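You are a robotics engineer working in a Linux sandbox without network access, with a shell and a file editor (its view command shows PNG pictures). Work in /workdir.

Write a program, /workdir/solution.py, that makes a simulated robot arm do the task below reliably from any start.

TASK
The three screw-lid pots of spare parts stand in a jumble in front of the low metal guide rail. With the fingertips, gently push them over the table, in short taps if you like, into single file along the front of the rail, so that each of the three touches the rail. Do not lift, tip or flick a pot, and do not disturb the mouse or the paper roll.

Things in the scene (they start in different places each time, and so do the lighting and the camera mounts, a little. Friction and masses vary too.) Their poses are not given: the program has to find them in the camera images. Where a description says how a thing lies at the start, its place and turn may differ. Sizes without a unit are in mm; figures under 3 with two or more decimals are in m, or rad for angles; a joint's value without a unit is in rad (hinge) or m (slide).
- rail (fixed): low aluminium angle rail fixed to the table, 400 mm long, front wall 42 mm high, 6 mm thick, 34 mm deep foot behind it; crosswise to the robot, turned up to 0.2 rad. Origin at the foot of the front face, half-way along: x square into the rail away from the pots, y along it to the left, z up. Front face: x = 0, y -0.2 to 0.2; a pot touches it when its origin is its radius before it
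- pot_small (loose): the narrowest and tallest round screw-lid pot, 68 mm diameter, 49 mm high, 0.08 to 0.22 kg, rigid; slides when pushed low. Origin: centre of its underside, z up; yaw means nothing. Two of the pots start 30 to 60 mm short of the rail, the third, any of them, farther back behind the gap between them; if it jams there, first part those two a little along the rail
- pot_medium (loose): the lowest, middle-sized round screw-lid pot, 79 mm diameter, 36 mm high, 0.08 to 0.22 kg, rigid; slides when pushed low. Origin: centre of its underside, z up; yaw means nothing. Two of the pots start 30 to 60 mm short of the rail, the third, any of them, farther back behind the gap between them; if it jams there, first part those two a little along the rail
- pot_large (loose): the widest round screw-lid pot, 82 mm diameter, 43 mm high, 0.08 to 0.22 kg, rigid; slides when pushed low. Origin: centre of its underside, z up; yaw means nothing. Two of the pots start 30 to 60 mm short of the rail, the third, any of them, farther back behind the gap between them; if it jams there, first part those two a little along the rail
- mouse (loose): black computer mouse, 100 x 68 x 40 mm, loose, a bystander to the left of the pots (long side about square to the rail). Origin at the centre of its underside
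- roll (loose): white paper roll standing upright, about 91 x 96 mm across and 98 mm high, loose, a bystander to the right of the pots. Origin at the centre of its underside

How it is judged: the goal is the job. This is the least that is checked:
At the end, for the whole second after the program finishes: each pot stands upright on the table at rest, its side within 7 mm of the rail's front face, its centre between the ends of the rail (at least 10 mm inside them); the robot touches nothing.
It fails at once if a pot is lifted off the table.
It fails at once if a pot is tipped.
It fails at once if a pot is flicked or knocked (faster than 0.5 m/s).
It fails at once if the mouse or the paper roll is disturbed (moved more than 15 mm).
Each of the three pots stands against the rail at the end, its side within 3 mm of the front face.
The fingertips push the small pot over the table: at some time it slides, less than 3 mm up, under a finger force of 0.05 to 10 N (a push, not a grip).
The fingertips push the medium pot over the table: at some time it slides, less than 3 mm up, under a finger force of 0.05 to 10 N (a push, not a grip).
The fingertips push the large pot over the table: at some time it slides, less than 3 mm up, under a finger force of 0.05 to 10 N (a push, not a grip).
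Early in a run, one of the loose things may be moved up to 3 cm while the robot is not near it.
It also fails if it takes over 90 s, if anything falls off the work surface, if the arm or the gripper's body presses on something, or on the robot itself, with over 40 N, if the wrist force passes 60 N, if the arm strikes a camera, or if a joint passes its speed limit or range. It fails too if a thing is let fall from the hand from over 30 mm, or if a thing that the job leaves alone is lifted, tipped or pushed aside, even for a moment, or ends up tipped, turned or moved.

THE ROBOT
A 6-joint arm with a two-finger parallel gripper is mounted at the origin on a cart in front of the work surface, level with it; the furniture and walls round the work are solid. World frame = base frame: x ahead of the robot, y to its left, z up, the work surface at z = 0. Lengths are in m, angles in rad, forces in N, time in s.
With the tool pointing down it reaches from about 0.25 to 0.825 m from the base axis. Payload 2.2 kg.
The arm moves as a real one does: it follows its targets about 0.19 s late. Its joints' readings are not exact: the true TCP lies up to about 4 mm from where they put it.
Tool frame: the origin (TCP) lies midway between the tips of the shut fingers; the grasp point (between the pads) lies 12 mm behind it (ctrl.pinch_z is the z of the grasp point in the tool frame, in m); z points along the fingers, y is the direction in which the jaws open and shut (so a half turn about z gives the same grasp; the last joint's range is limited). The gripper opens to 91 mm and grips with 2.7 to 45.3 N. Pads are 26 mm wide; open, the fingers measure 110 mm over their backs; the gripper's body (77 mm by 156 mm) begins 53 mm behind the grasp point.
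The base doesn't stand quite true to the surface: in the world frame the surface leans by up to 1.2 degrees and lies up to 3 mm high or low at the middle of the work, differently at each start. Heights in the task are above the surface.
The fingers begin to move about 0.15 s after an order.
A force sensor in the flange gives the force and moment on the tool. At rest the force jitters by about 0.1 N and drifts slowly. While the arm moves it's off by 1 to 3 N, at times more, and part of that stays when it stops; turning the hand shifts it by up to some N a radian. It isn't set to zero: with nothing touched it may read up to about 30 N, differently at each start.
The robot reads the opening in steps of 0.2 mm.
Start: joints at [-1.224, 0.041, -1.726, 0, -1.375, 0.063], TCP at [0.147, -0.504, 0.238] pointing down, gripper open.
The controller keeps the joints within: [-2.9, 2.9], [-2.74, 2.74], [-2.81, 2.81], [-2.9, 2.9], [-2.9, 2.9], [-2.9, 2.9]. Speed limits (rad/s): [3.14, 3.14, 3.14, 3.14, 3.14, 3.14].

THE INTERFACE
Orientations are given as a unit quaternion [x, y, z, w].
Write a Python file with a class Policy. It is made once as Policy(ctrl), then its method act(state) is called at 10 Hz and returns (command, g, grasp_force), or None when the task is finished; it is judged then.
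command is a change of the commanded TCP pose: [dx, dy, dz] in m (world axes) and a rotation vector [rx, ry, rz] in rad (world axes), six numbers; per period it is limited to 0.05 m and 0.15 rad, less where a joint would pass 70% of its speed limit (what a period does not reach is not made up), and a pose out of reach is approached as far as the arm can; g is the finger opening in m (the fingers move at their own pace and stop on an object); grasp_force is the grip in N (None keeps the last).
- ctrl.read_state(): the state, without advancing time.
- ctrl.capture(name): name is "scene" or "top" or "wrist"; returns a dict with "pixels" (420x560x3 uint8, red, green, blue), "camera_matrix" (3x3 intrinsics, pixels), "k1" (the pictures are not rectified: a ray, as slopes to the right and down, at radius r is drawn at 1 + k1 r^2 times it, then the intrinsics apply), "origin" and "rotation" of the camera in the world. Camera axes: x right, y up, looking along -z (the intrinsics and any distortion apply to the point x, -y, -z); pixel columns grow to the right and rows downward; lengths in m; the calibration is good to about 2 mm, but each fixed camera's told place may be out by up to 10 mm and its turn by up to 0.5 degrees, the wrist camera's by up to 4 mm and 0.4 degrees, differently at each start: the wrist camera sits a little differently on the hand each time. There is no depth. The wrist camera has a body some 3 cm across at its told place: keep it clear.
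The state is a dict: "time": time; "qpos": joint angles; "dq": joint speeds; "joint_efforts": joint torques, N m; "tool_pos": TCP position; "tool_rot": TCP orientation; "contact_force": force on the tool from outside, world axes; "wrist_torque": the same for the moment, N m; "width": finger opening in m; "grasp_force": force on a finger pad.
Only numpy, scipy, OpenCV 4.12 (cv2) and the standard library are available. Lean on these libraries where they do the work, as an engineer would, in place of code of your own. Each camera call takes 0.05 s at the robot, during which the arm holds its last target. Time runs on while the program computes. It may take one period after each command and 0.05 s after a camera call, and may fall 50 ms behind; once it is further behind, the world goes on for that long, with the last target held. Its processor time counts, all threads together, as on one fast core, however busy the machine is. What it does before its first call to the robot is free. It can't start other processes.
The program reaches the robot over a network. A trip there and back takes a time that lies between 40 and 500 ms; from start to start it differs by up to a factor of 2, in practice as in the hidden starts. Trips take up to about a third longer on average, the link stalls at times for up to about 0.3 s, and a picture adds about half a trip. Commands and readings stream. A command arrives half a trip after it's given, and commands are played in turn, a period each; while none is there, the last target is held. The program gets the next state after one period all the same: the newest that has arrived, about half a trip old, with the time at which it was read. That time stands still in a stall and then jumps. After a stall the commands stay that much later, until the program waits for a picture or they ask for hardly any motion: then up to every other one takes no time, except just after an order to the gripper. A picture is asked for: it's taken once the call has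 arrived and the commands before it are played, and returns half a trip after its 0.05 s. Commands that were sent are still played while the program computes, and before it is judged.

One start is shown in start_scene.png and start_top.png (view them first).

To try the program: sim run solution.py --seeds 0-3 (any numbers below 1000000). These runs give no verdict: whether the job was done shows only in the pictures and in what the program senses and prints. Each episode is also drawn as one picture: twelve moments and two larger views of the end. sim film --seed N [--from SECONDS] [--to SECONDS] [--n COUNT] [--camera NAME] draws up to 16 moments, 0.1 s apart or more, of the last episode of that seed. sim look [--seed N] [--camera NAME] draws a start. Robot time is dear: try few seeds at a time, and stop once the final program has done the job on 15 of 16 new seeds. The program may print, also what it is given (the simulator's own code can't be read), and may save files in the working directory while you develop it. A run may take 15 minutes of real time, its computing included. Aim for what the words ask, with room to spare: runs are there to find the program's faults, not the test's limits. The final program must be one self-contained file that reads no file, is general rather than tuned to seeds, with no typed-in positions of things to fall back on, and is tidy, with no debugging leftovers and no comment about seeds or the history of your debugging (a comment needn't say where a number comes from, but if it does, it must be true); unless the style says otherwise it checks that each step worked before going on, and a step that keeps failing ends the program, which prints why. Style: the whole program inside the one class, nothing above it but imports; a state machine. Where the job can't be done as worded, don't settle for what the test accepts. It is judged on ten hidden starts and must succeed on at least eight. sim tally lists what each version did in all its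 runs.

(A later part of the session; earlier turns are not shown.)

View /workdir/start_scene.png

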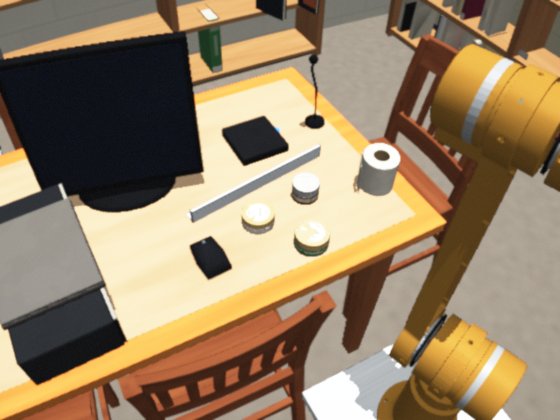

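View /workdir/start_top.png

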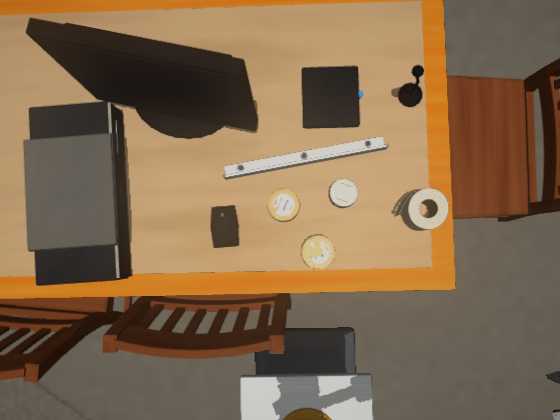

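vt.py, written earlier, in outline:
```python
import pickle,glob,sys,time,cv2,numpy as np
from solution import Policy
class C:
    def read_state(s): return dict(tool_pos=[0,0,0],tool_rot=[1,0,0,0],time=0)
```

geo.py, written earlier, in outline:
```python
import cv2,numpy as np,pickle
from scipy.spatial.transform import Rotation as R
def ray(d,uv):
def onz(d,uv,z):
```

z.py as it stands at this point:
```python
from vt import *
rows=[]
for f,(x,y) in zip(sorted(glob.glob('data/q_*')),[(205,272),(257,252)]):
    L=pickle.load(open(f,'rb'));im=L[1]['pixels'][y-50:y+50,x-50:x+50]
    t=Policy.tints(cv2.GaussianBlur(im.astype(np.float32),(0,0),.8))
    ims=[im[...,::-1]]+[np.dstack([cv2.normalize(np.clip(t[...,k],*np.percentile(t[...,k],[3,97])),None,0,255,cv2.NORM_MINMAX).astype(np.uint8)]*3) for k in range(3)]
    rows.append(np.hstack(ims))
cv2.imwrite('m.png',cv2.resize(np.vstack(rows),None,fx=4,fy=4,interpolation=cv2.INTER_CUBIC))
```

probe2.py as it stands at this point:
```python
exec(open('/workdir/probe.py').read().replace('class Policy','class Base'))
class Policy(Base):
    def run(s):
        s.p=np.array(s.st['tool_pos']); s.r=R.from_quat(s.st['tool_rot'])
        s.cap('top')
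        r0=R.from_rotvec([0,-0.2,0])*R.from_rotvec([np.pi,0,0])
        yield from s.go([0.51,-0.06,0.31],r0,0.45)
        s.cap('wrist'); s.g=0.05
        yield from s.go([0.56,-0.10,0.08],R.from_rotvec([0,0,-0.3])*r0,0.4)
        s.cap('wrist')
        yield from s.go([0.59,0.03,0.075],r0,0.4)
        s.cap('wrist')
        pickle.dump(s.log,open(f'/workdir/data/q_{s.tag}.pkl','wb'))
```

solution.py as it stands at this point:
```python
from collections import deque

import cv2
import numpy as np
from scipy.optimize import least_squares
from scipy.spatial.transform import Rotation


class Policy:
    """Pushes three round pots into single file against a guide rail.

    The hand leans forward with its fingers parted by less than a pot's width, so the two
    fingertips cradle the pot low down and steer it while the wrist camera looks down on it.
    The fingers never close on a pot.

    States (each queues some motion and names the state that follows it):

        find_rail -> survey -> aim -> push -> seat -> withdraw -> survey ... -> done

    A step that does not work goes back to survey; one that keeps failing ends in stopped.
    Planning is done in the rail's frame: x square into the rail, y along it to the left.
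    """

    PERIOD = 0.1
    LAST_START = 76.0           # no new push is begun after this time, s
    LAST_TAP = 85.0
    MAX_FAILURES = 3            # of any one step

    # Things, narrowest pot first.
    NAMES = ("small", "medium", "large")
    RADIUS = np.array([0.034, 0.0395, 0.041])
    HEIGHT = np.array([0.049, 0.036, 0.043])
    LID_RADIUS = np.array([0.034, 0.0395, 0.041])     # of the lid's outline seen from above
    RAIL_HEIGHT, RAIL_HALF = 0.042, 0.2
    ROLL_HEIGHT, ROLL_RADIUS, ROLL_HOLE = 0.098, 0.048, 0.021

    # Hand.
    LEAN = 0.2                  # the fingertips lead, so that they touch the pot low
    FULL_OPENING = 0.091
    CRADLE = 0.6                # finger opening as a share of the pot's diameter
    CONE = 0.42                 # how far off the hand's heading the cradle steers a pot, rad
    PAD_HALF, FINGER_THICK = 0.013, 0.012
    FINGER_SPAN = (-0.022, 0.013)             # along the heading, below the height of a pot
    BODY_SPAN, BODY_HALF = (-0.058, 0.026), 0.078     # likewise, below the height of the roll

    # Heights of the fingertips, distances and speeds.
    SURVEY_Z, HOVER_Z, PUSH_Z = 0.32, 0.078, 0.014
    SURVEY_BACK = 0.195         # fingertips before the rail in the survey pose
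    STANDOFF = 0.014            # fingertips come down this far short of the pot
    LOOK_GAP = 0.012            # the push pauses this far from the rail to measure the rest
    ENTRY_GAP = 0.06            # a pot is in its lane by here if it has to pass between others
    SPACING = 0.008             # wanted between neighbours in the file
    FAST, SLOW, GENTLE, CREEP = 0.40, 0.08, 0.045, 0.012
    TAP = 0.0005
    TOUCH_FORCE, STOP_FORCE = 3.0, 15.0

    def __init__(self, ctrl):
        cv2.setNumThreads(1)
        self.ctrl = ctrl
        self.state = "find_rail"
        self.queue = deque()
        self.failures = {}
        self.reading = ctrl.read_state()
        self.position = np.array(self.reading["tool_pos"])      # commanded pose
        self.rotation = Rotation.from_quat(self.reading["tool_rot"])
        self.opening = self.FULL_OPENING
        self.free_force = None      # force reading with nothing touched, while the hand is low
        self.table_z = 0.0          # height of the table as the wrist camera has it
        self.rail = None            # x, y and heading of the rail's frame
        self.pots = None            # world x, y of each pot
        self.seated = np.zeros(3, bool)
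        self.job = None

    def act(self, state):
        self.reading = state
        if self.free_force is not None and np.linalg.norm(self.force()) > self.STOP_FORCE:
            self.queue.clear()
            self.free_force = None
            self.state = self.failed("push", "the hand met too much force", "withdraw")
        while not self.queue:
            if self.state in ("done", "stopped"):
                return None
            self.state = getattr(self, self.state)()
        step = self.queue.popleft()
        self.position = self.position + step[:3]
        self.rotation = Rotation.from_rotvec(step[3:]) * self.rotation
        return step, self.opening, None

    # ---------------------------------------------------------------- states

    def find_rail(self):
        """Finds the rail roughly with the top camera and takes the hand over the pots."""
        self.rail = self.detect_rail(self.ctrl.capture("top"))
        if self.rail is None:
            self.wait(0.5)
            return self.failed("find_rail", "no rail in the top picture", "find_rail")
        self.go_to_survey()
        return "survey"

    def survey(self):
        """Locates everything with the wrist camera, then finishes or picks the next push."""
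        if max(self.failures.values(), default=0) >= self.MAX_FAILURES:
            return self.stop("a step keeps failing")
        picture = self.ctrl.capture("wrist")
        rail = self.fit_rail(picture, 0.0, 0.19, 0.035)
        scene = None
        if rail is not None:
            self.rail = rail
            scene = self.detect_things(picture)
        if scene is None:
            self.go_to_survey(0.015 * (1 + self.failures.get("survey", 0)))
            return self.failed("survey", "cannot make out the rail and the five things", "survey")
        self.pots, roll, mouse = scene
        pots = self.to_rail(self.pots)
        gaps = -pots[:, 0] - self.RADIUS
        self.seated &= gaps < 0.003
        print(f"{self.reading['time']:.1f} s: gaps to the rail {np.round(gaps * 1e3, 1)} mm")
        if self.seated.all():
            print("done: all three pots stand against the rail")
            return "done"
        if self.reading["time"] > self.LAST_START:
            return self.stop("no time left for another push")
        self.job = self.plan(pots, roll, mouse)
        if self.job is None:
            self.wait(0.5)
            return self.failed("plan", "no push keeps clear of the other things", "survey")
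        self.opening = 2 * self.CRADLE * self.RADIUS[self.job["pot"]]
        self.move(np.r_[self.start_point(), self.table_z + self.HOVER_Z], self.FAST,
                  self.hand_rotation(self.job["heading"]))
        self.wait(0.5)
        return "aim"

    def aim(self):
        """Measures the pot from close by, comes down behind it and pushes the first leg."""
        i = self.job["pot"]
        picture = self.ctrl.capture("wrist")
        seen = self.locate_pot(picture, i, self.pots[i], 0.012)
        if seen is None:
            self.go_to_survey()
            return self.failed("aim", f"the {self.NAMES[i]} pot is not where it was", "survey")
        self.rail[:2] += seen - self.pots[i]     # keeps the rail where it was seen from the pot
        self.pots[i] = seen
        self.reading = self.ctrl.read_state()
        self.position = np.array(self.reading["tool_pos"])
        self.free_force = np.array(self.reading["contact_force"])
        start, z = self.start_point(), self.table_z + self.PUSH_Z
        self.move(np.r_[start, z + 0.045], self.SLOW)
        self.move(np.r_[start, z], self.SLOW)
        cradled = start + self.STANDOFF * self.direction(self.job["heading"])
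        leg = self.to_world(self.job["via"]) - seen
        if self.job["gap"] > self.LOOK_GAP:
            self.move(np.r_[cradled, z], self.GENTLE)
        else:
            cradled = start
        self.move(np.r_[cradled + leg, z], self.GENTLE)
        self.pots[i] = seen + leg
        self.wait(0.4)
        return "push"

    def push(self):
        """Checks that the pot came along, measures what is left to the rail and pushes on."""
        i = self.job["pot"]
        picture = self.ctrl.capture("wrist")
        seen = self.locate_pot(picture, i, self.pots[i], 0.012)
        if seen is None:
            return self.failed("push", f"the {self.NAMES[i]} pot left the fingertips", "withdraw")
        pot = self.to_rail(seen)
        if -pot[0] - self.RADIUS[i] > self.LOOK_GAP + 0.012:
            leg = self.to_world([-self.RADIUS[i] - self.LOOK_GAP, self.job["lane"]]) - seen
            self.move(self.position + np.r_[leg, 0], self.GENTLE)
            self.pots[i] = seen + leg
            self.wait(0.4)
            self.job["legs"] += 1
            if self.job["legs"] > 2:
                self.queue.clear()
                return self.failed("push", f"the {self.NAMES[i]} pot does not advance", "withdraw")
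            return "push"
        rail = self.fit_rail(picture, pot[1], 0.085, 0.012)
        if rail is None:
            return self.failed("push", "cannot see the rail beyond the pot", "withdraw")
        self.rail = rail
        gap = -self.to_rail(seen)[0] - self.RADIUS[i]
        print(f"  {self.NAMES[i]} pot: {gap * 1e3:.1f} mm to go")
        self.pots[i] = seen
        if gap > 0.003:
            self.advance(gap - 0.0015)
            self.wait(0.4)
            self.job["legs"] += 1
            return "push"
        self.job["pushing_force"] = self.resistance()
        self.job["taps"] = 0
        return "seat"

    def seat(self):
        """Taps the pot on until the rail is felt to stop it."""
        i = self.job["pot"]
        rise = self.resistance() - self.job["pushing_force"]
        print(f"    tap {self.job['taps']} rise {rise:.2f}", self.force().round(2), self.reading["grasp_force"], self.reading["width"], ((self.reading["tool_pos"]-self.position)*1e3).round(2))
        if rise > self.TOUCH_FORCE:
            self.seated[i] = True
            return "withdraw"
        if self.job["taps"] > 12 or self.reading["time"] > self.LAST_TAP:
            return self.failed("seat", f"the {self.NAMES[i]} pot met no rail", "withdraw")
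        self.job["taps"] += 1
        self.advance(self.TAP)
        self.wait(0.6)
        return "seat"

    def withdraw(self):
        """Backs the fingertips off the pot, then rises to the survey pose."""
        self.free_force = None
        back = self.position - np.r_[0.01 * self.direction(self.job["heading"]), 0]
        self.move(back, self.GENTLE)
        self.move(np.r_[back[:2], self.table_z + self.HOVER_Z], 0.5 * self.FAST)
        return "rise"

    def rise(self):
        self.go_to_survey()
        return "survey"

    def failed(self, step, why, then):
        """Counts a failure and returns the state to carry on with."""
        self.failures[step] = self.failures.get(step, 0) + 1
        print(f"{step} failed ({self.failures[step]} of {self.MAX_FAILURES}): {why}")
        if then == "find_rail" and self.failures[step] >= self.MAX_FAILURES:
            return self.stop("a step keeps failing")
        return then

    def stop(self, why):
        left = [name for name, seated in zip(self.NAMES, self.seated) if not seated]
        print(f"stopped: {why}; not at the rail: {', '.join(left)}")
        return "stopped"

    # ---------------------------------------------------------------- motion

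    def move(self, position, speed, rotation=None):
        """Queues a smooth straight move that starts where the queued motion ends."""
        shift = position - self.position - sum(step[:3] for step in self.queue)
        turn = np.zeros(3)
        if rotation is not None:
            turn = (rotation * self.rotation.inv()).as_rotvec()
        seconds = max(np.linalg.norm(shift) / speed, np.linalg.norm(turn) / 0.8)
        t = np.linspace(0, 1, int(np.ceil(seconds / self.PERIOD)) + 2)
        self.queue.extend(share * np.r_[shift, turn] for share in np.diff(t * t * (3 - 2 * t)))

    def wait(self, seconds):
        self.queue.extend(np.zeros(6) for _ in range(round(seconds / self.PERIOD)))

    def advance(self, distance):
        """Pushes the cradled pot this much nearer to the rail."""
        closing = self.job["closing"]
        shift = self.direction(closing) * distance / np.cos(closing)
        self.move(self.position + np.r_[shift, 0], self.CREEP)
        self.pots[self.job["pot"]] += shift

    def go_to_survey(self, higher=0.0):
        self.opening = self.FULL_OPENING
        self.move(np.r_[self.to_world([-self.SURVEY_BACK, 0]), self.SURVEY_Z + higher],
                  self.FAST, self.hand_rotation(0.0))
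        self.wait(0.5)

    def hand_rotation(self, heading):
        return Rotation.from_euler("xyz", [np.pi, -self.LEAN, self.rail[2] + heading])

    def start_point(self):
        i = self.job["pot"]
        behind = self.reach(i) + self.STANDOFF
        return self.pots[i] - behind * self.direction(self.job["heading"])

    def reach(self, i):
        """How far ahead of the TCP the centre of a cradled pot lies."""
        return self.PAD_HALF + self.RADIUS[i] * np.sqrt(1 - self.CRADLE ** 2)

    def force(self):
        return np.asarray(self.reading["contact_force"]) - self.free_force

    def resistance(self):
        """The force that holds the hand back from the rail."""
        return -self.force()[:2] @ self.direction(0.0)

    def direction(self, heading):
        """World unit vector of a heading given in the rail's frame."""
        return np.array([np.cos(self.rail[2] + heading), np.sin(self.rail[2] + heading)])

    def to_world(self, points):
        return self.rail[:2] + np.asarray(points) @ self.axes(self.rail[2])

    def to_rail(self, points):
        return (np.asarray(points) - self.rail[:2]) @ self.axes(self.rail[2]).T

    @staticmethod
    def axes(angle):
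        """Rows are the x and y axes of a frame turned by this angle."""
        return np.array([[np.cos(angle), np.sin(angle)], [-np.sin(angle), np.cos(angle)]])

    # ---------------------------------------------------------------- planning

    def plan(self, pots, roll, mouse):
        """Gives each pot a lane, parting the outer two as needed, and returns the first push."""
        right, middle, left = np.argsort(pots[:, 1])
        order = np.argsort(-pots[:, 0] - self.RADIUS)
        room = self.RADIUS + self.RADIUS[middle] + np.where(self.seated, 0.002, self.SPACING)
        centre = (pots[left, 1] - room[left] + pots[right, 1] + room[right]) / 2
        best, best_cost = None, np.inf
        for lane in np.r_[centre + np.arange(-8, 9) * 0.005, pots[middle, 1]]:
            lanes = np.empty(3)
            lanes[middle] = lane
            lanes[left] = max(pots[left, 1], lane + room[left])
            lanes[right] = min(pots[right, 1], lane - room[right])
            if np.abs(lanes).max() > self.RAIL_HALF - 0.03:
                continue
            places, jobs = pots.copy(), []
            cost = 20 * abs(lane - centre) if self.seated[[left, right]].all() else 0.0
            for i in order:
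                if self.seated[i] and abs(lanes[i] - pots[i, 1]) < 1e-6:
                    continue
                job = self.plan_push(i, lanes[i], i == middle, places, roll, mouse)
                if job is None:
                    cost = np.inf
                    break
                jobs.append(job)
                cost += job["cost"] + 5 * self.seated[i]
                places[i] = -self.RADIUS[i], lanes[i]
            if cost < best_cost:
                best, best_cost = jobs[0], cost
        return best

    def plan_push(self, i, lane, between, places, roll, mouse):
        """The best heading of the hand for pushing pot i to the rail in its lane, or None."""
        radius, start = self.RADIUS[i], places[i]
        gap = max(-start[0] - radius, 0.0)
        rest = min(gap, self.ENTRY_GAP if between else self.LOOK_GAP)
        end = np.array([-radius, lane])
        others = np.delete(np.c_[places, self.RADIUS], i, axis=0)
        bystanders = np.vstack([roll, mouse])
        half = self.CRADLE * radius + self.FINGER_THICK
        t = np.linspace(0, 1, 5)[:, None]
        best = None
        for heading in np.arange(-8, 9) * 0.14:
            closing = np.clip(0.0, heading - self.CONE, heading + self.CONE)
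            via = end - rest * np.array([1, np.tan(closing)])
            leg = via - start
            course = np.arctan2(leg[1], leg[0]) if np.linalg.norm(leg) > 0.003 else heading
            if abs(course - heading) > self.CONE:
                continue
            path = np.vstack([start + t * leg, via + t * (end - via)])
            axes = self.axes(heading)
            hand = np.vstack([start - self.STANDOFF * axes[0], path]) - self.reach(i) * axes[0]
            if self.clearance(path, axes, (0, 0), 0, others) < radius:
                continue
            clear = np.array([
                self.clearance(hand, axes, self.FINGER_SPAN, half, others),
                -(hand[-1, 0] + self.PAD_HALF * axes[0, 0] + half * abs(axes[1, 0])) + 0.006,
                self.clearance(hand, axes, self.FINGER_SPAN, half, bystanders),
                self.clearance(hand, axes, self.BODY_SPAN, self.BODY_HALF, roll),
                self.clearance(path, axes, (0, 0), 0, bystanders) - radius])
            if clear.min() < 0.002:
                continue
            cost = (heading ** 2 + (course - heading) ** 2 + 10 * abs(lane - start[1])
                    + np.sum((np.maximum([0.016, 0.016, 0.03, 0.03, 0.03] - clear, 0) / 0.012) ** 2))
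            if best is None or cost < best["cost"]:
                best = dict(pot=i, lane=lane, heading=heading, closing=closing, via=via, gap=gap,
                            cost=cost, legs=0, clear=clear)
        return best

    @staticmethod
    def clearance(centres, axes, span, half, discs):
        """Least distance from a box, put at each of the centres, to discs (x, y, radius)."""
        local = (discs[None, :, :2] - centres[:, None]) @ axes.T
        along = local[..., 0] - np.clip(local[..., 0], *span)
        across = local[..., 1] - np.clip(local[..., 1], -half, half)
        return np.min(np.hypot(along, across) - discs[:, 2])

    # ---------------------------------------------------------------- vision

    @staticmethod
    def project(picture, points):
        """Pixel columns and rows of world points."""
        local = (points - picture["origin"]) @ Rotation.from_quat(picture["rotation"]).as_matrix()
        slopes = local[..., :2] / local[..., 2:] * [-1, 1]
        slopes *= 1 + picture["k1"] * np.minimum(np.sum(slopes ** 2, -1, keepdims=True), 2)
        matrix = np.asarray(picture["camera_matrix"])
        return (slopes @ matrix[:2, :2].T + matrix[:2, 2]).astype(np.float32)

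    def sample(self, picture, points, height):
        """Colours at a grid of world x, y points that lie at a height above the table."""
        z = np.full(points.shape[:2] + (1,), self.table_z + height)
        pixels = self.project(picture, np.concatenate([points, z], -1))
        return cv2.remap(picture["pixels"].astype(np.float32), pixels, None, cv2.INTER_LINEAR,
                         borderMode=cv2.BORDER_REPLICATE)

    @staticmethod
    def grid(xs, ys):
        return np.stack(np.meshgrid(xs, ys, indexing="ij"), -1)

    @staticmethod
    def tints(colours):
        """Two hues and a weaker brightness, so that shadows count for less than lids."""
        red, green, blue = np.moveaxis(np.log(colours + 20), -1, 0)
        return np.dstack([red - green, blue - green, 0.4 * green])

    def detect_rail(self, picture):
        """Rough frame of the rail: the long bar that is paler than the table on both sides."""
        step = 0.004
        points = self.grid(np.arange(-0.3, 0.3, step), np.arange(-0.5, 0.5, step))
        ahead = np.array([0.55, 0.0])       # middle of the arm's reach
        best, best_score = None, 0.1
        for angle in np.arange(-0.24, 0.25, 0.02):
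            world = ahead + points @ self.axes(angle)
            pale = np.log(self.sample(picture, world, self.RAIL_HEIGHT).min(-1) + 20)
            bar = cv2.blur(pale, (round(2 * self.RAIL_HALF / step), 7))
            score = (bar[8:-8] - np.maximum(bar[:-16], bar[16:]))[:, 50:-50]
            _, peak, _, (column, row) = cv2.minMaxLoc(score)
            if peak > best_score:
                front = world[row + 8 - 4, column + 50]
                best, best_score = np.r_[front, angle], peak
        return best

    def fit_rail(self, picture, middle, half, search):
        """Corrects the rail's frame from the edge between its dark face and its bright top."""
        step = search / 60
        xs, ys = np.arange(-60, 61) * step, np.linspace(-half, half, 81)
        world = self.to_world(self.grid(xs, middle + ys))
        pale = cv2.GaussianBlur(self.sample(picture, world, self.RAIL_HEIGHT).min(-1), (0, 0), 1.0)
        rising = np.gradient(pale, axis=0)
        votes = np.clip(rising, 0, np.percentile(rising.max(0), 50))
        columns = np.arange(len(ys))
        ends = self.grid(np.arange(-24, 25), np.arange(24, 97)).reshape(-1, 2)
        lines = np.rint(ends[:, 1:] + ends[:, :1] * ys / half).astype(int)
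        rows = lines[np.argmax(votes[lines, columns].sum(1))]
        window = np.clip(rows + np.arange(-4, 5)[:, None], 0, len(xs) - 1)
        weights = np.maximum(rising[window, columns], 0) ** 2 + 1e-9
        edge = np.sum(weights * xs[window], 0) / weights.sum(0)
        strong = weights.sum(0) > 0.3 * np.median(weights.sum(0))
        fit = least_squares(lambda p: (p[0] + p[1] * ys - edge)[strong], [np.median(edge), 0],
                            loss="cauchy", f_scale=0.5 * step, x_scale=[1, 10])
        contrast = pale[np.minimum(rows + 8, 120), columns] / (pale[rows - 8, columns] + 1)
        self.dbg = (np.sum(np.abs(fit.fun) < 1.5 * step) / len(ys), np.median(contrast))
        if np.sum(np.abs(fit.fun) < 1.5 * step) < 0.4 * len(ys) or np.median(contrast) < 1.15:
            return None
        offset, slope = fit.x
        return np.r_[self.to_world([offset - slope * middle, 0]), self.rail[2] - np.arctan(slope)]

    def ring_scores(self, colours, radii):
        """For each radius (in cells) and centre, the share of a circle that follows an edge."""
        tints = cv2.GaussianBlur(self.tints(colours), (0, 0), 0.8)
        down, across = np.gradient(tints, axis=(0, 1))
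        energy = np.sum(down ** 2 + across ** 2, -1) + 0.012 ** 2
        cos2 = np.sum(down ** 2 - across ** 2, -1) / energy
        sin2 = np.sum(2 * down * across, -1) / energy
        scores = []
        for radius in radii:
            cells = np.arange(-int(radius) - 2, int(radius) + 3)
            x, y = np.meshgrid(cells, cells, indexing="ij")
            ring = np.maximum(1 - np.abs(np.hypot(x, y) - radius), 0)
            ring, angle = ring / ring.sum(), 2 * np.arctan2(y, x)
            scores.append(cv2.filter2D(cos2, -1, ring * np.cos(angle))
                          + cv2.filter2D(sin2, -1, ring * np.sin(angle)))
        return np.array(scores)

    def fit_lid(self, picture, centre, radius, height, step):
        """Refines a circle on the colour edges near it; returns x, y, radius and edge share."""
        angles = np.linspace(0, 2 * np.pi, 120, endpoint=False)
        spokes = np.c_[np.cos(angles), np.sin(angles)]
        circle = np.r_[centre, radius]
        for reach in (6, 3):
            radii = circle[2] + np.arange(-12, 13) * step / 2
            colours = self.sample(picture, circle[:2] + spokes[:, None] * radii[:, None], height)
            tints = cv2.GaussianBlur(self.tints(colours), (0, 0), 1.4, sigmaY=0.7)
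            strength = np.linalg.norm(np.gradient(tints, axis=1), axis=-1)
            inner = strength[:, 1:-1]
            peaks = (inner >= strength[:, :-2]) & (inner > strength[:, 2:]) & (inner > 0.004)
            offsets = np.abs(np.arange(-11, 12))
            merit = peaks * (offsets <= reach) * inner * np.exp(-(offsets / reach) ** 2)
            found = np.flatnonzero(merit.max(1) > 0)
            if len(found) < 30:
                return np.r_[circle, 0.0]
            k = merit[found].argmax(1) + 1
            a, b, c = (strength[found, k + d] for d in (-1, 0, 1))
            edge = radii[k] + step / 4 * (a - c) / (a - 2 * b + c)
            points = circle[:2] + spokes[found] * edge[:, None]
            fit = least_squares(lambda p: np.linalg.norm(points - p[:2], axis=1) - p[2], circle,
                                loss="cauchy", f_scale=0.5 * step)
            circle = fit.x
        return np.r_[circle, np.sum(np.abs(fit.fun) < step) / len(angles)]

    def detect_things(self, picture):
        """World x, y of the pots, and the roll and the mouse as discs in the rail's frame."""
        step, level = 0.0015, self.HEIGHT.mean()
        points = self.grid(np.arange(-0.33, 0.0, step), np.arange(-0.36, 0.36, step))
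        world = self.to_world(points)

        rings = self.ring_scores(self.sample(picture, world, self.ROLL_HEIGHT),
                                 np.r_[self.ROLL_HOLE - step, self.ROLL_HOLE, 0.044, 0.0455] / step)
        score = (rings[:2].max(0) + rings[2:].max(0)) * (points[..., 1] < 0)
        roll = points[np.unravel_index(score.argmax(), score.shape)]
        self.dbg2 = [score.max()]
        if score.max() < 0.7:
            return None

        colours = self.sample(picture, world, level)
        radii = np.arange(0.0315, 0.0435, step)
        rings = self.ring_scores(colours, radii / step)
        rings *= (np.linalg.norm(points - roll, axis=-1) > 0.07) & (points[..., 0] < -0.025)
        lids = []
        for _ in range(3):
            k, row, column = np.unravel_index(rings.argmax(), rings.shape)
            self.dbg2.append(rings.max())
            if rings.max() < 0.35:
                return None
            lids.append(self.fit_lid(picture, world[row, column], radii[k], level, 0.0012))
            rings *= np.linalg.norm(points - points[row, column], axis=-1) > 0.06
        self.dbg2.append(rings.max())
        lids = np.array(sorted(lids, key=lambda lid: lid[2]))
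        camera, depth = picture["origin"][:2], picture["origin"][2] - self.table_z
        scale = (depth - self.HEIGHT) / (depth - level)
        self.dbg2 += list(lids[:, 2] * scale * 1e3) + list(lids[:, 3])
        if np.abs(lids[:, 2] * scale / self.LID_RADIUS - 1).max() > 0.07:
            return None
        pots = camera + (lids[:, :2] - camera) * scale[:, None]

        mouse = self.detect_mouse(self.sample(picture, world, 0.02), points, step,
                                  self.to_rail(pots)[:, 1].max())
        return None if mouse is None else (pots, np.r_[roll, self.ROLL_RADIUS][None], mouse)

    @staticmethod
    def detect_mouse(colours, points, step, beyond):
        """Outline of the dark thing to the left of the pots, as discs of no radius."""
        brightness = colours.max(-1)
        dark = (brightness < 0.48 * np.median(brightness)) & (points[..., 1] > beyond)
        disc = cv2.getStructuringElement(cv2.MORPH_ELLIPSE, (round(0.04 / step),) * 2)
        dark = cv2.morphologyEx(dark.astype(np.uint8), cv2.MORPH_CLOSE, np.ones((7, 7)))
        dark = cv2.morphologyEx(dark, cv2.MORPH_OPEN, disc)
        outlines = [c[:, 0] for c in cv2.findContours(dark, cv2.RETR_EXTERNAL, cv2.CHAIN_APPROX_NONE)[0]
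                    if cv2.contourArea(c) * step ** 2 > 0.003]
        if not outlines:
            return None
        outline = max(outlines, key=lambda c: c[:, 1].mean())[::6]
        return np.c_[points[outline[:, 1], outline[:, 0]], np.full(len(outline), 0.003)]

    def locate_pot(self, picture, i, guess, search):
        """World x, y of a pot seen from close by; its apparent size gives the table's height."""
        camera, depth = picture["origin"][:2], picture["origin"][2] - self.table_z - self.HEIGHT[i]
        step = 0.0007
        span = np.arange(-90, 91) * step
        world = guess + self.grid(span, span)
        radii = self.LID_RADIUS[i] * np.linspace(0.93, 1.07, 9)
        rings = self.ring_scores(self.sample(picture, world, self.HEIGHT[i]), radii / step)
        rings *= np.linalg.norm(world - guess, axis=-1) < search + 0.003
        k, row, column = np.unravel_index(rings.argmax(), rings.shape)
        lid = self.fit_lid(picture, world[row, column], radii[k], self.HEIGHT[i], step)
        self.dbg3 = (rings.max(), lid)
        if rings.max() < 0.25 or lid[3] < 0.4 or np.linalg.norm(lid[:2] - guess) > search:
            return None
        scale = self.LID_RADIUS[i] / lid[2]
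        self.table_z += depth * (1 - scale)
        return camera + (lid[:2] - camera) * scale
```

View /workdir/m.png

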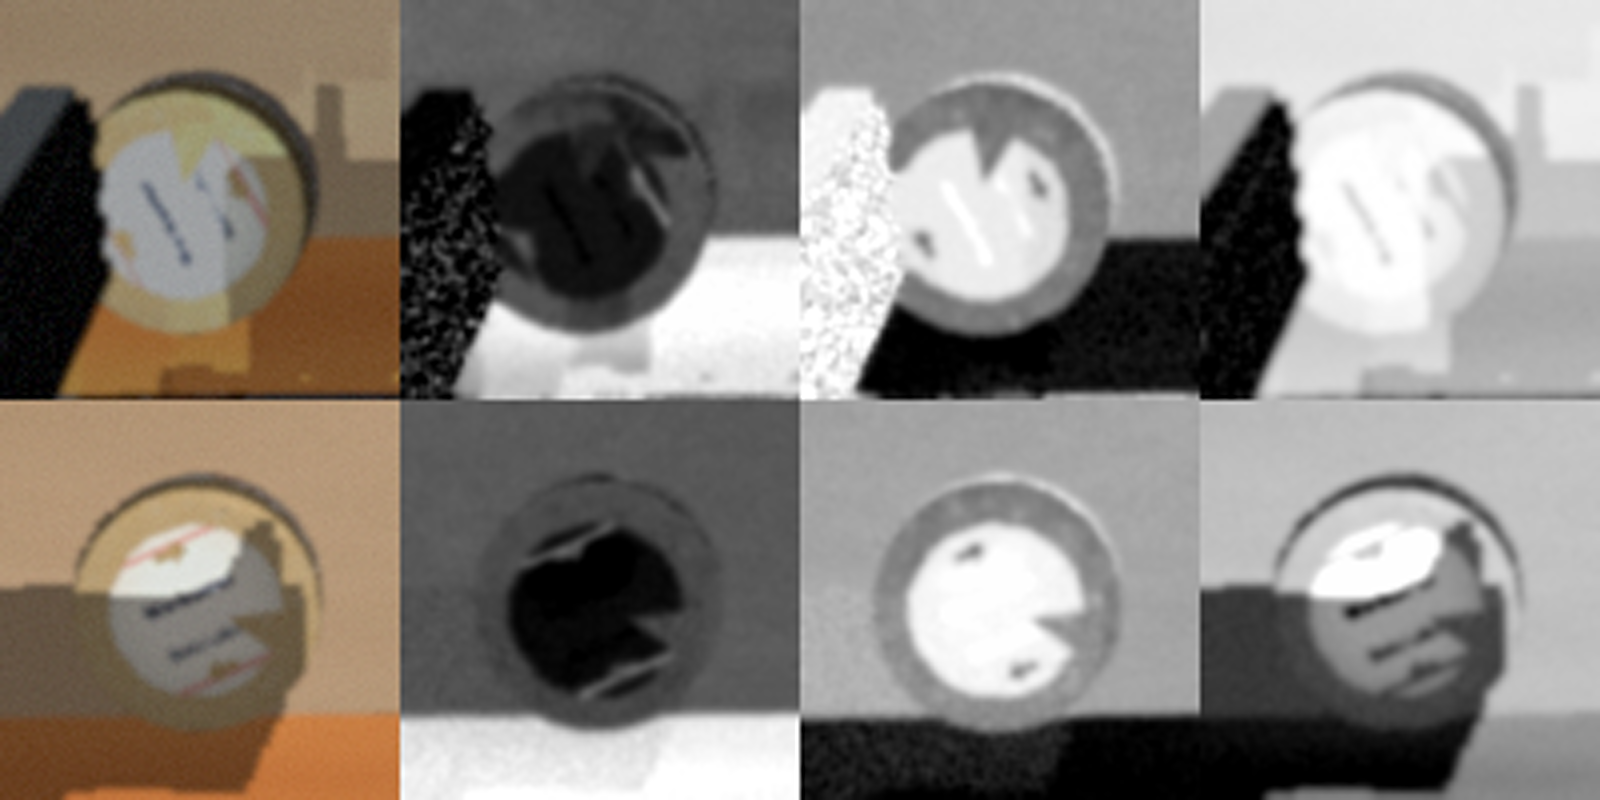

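```bash
cd /workdir; cat > z.py <<'E'
from vt import *
from geo import onz
rows=[]
Q=[pickle.load(open(f,'rb')) for f in sorted(glob.glob('data/q_*'))]+[pickle.load(open('data/p_163955.pkl','rb'))]
P=Policy(C())
for q,k,(x,y),i in [(0,1,(205,272),1),(1,1,(257,252),1),(2,3,(282,121),1),(2,6,(284,158),1),(2,8,(285,196),1),(0,1,(156,147),2),(1,1,(307,130),2),(1,2,(251,180),2),(0,1,(281,157),0),(0,2,(217,255),0)]:
    d=Q[q][k]; g=onz(d,[(x,y)],P.HEIGHT[i])[0,:2]; dep=d['origin'][2]-P.HEIGHT[i]; step=dep/355
    span=np.arange(-int(.05/step),int(.05/step))*step; w=g+P.grid(span,span); radii=np.arange(.03,.044,.0005)
    col=P.sample(d,w,P.HEIGHT[i]); r=P.ring_scores(col,radii/step); a,b,c=np.unravel_index(r.argmax(),r.shape)
    lid=P.fit_lid(d,w[b,c],radii[a],P.HEIGHT[i],step); print(q,k,i,round(dep,3),radii[a],r.max(),lid)
    span=np.linspace(-.05,.05,340); im=P.sample(d,lid[:2]-P.grid(span,span),P.HEIGHT[i])[...,::-1].astype(np.uint8).copy()
    for p in ci: cv2.circle(im,tuple(np.int32(169.5+p*lid[2]*3390+.5)),1,(0,0,255),-1)
    rows.append(im)
cv2.imwrite('m.png',np.vstack([np.hstack(rows[:5]),np.hstack(rows[5:])]))
E
python3 z.py
```

View /workdir/m.png

```text
0 1 1 0.438 0.037000000000000005 0.7147573 [0.4271 0.0271 0.0379 0.7417]
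1 1 1 0.439 0.03900000000000001 0.78977525 [ 0.4465 -0.0383  0.0391  0.925 ]
2 3 1 0.376 0.03900000000000001 0.7690034 [ 0.467  -0.0095  0.0387  1.    ]
2 6 1 0.276 0.03900000000000001 0.77362674 [ 0.4669 -0.0097  0.0388  0.9917]
2 8 1 0.891 0.036500000000000005 0.45564556 [0.6233 0.0253 0.0352 1.    ]
0 1 2 0.431 0.04050000000000001 0.8019178 [0.5803 0.0846 0.0405 0.95  ]
1 1 2 0.432 0.04000000000000001 0.67264354 [ 0.6004 -0.1     0.0399  0.975 ]
1 2 2 0.203 0.04000000000000001 0.5764202 [ 0.6007 -0.0994  0.0399  0.9833]
0 1 0 0.425 0.034 0.96543753 [ 0.5676 -0.07    0.034   1.    ]
0 2 0 0.197 0.034 0.78576714 [ 0.5657 -0.0684  0.0343  0.9667]
```

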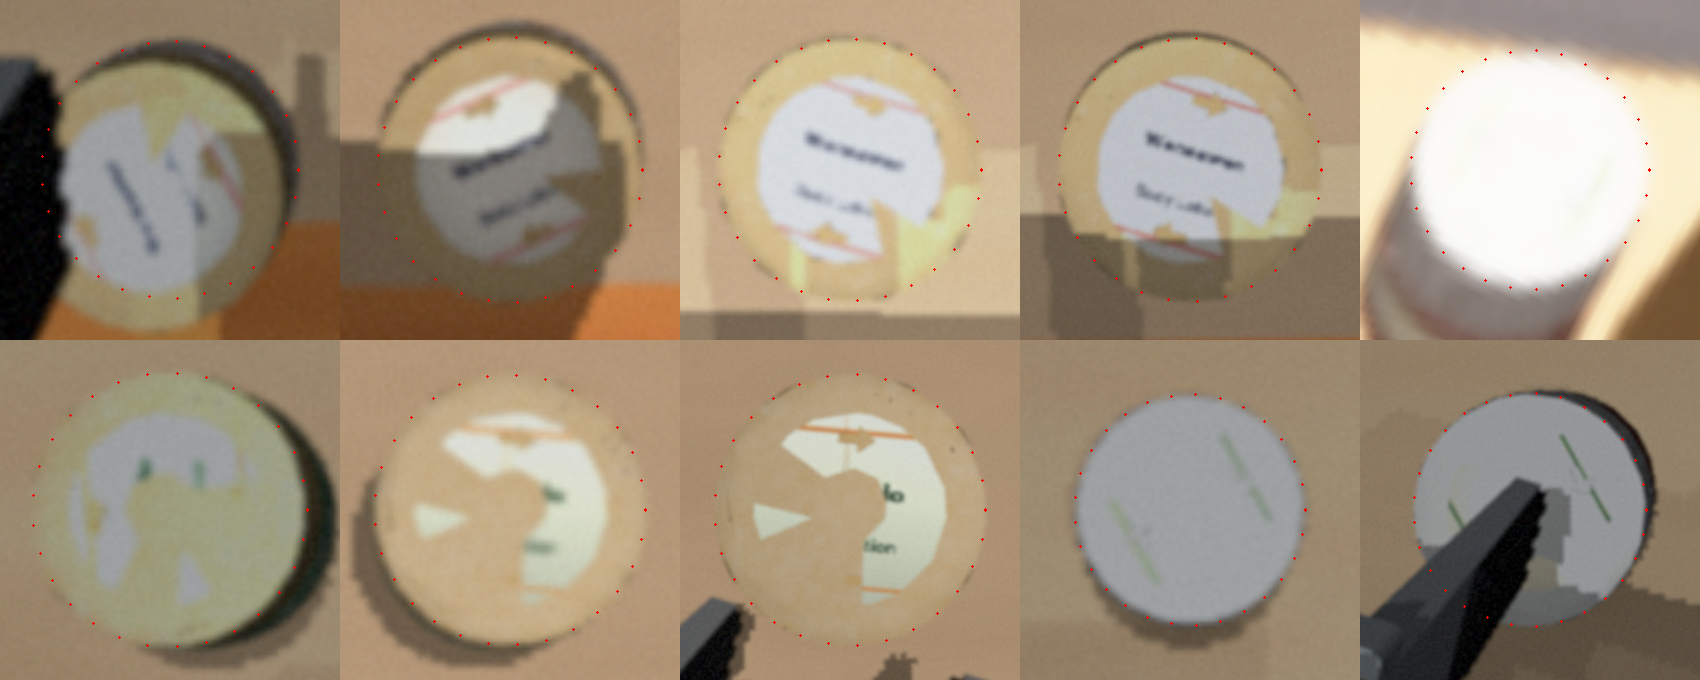

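```bash
cd /workdir; python3 - <<'E'
s=open('solution.py').read()
s=s.replace('''        """For each radius (in cells) and centre, the share of a circle that follows an edge."""''','''        """For each radius (in cells) and centre, how well a circle follows the colour edges.

        Edges that darken outward count extra, which tells a lid from the dark foot of its pot.
        """''')
s=s.replace('''        cos2 = np.sum(down ** 2 - across ** 2, -1) / energy
        sin2 = np.sum(2 * down * across, -1) / energy
''','''        fields = [np.sum(down ** 2 - across ** 2, -1) / energy, np.sum(2 * down * across, -1) / energy,
                  -0.5 * down[..., 2] / np.sqrt(energy), -0.5 * across[..., 2] / np.sqrt(energy)]
''')
s=s.replace('''            ring, angle = ring / ring.sum(), 2 * np.arctan2(y, x)
            scores.append(cv2.filter2D(cos2, -1, ring * np.cos(angle))
                          + cv2.filter2D(sin2, -1, ring * np.sin(angle)))
''','''            ring, angle = ring / ring.sum(), np.arctan2(y, x)
            waves = np.cos(2 * angle), np.sin(2 * angle), np.cos(angle), np.sin(angle)
            scores.append(sum(cv2.filter2D(field, -1, ring * wave) for field, wave in zip(fields, waves)))
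''')
s=s.replace('''            strength = np.linalg.norm(np.gradient(tints, axis=1), axis=-1)
''','''            change = np.gradient(tints, axis=1)
            strength = np.linalg.norm(change, axis=-1)
''')
s=s.replace('''            offsets = np.abs''','''            peaks &= change[:, 1:-1, 2] < 0.6 * inner       # not from a dark side to the table
            offsets = np.abs''')
s=s.replace("LID_RADIUS = np.array([0.034, 0.0395, 0.041])","LID_RADIUS = np.array([0.0341, 0.0388, 0.0401])")
s=s.replace("radii = np.arange(0.0315, 0.0435, step)","radii = np.arange(0.033, 0.0425, step)")
s=s.replace('''0.5 * self.FAST)
        return "rise"

    def rise(self):
''','''0.5 * self.FAST)
''')
open('solution.py','w').write(s)
E
python3 vt.py
cat > dev.py <<'E'
import pickle, zlib
exec(open('/workdir/solution.py').read().replace('class Policy','class Base'))
class Proxy:
    def __init__(s,c): s.c=c; s.log=[]; s.P=None
    def read_state(s): return s.c.read_state()
    def capture(s,n):
        d=dict(s.c.capture(n)); P=s.P
        s.log.append(dict(d,name=n,state=s.c.read_state(),phase=P.state,rail=None if P.rail is None else P.rail.copy(),pots=None if P.pots is None else P.pots.copy(),job=None if P.job is None else dict(P.job),table_z=P.table_z)); return d
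class Policy(Base):
    def __init__(s,c):
        s.px=Proxy(c); s.px.P=s; s.tr=[]; super().__init__(s.px)
    def plan(s,*a):
        j=super().plan(*a)
        print('   pots',(a[0]*1e3).round().tolist(),'roll',(a[1][0,:2]*1e3).round(),'mouse',(a[2].mean(0)[:2]*1e3).round(), np.round(getattr(s,'dbg2',0),2).tolist())
        if j: print('   job',j['pot'],'lane %.0f head %.2f cost %.1f'%(j['lane']*1e3,j['heading'],j['cost']),(j.get('clear',np.zeros(1))*1e3).round())
        return j
    def locate_pot(s,pic,i,g,se):
        g=g.copy(); r=super().locate_pot(pic,i,g,se)
        print('   locate',s.state,i,None if r is None else ((r-g)*1e3).round(1),'z %.1f'%(s.table_z*1e3),*(('score %.2f share %.2f'%(s.dbg3[0],s.dbg3[1][3]),) if hasattr(s,'dbg3') else ()))
        return r
    def act(s,st):
        s.tr.append(dict(st,phase=s.state,cmd=s.position.copy()))
        try: r=super().act(st)
        except Exception:
            import traceback; traceback.print_exc(); print(traceback.format_exc()); r=None
        if r is None:
            tag='%08x'%zlib.crc32(s.px.log[0]['pixels'].tobytes()); print('log',tag)
            pickle.dump((s.px.log,s.tr),open(f'/workdir/data/r_{tag}.pkl','wb'))
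        return r
E
```

View /workdir/m.png

```text
top [ 0.6546  0.0118 -0.04  ] 0.29451966285705566
rail [ 0.6514  0.012  -0.0391] (np.float64(1.0), np.float32(3.3896437)) 0.021754741668701172
[ 1.5336  1.1992  1.1249  1.0527  0.4799 33.4972 35.0498 40.4583  0.6917  1.      0.95  ] 0.6302618980407715
Traceback (most recent call last):
  File "/workdir/vt.py", line 16, in <module>
    t=time.time();s=P.detect_things(L[1]);print(np.array(P.dbg2),time.time()-t); pots,roll,mouse=s
                                                                                 ^^^^^^^^^^^^^^^
TypeError: cannot unpack non-iterable NoneType object
```

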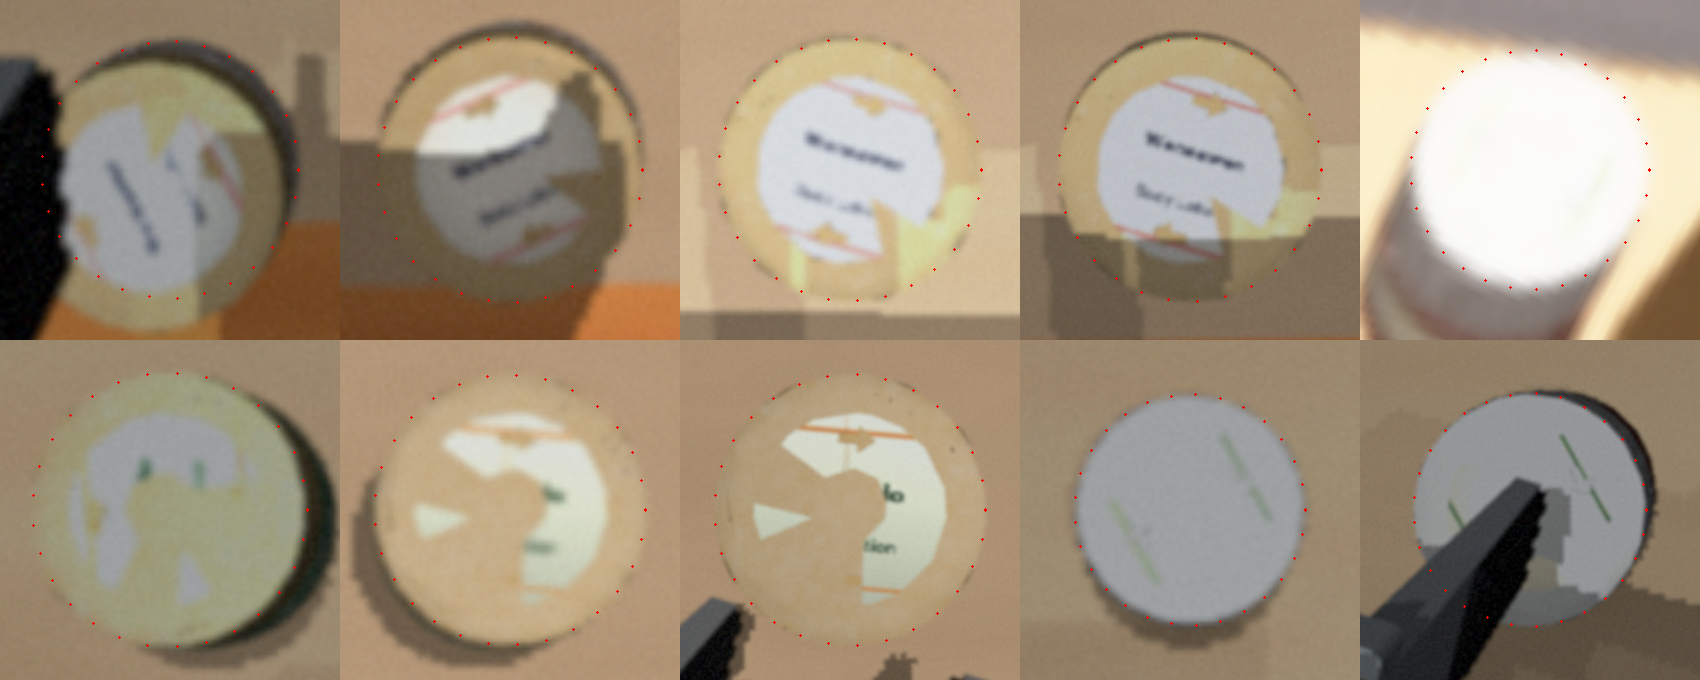

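```bash
cd /workdir; python3 - <<'E'
s=open('solution.py').read()
a=s.index("        colours = self.sample(picture, world, level)\n"); b=s.index("        mouse = self.detect_mouse(")
s=s[:a]+'''        # All lids are sought in one plane, in which each shows a size of its own.
        camera, depth = picture["origin"][:2], picture["origin"][2] - self.table_z
        scale = (depth - self.HEIGHT) / (depth - level)
        radii = self.LID_RADIUS / scale
        rings = self.ring_scores(self.sample(picture, world, level), radii / step)
        rings *= (np.linalg.norm(points - roll, axis=-1) > 0.07) & (points[..., 0] < -0.025)
        candidates = []
        for _ in range(3):
            peak = points.reshape(-1, 2)[rings.max(0).argmax()]
            near = np.linalg.norm(points - peak, axis=-1) < 0.05
            candidates.append((rings * near).reshape(3, -1))
            rings *= ~near
        scores = np.max(candidates, axis=2).T
        chosen = linear_sum_assignment(scores, maximize=True)[1]
        lids = np.array([self.fit_lid(picture, world.reshape(-1, 2)[candidates[k][i].argmax()],
                                      radii[i], level, 0.0012) for i, k in enumerate(chosen)])
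        lids = lids[np.argsort(lids[:, 2])]
        self.dbg2 += list(scores[range(3), chosen]) + [rings.max()] + list(lids[:, 2] * scale * 1e3) + list(lids[:, 3])
        if lids[:, 3].min() < 0.5 or np.abs(lids[:, 2] / radii - 1).max() > 0.045:
            return None
        pots = camera + (lids[:, :2] - camera) * scale[:, None]

'''+s[b:]
s=s.replace("import least_squares","import least_squares, linear_sum_assignment")
open('solution.py','w').write(s)
E
python3 vt.py
```

```text
top [ 0.6546  0.0118 -0.04  ] 0.3127622604370117
rail [ 0.6514  0.012  -0.0391] (np.float64(1.0), np.float32(3.3896437)) 0.021754026412963867
[ 1.5336  1.1279  0.9075  1.1337  0.4393 34.0106 39.6117 40.4501  1.      0.9167  0.95  ] 0.5140581130981445
[[-0.0806 -0.0851]
 [-0.2329  0.0116]
 [-0.0739  0.0698]] [[-0.1695 -0.249   0.048 ]]
{'pot': np.int64(2), 'lane': np.float64(0.07733830577908718), 'heading': np.float64(0.14), 'closing': np.float64(0.0), 'via': array([-0.053 ,  0.0773]), 'gap': np.float64(0.03291246508418096), 'cost': np.float64(0.13676421095238805), 'legs': 0, 'clear': array([0.0442, 0.0744, 0.0826, 0.1774, 0.0861])} 0.22588515281677246
0 [ 0.5659 -0.0686] [ 0.5675 -0.07  ] 0.0009199241386694899 (np.float32(1.022959), array([ 0.5657, -0.0683,  0.0343,  0.9583])) 0.2204744815826416
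top [0.6637 0.0026 0.2   ] 0.26790761947631836
rail [0.6647 0.0028 0.1912] (np.float64(1.0), np.float32(2.24927)) 0.013971090316772461
[ 1.8198  1.2126  0.9639  0.9985  0.4356 33.5895 39.1209 39.8655  1.      0.8667  0.975 ] 0.507775068283081
[[-0.0877  0.0635]
 [-0.2221  0.001 ]
 [-0.0826 -0.0888]] [[-0.138 -0.228  0.048]]
{'pot': np.int64(2), 'lane': np.float64(-0.0926245277976555), 'heading': np.float64(-0.42000000000000004), 'closing': np.float64(-5.551115123125783e-17), 'via': array([-0.053 , -0.0926]), 'gap': np.float64(0.04160308454102992), 'cost': np.float64(0.3207954107639005), 'legs': 0, 'clear': array([0.0427, 0.062 , 0.0716, 0.0282, 0.0609])} 0.2425673007965088
2 [ 0.6007 -0.0994] [ 0.6004 -0.1   ] -0.0008706858491680851 (np.float32(0.7332224), array([ 0.6007, -0.0995,  0.0399,  0.9667])) 0.2627248764038086
```

View /workdir/m.png

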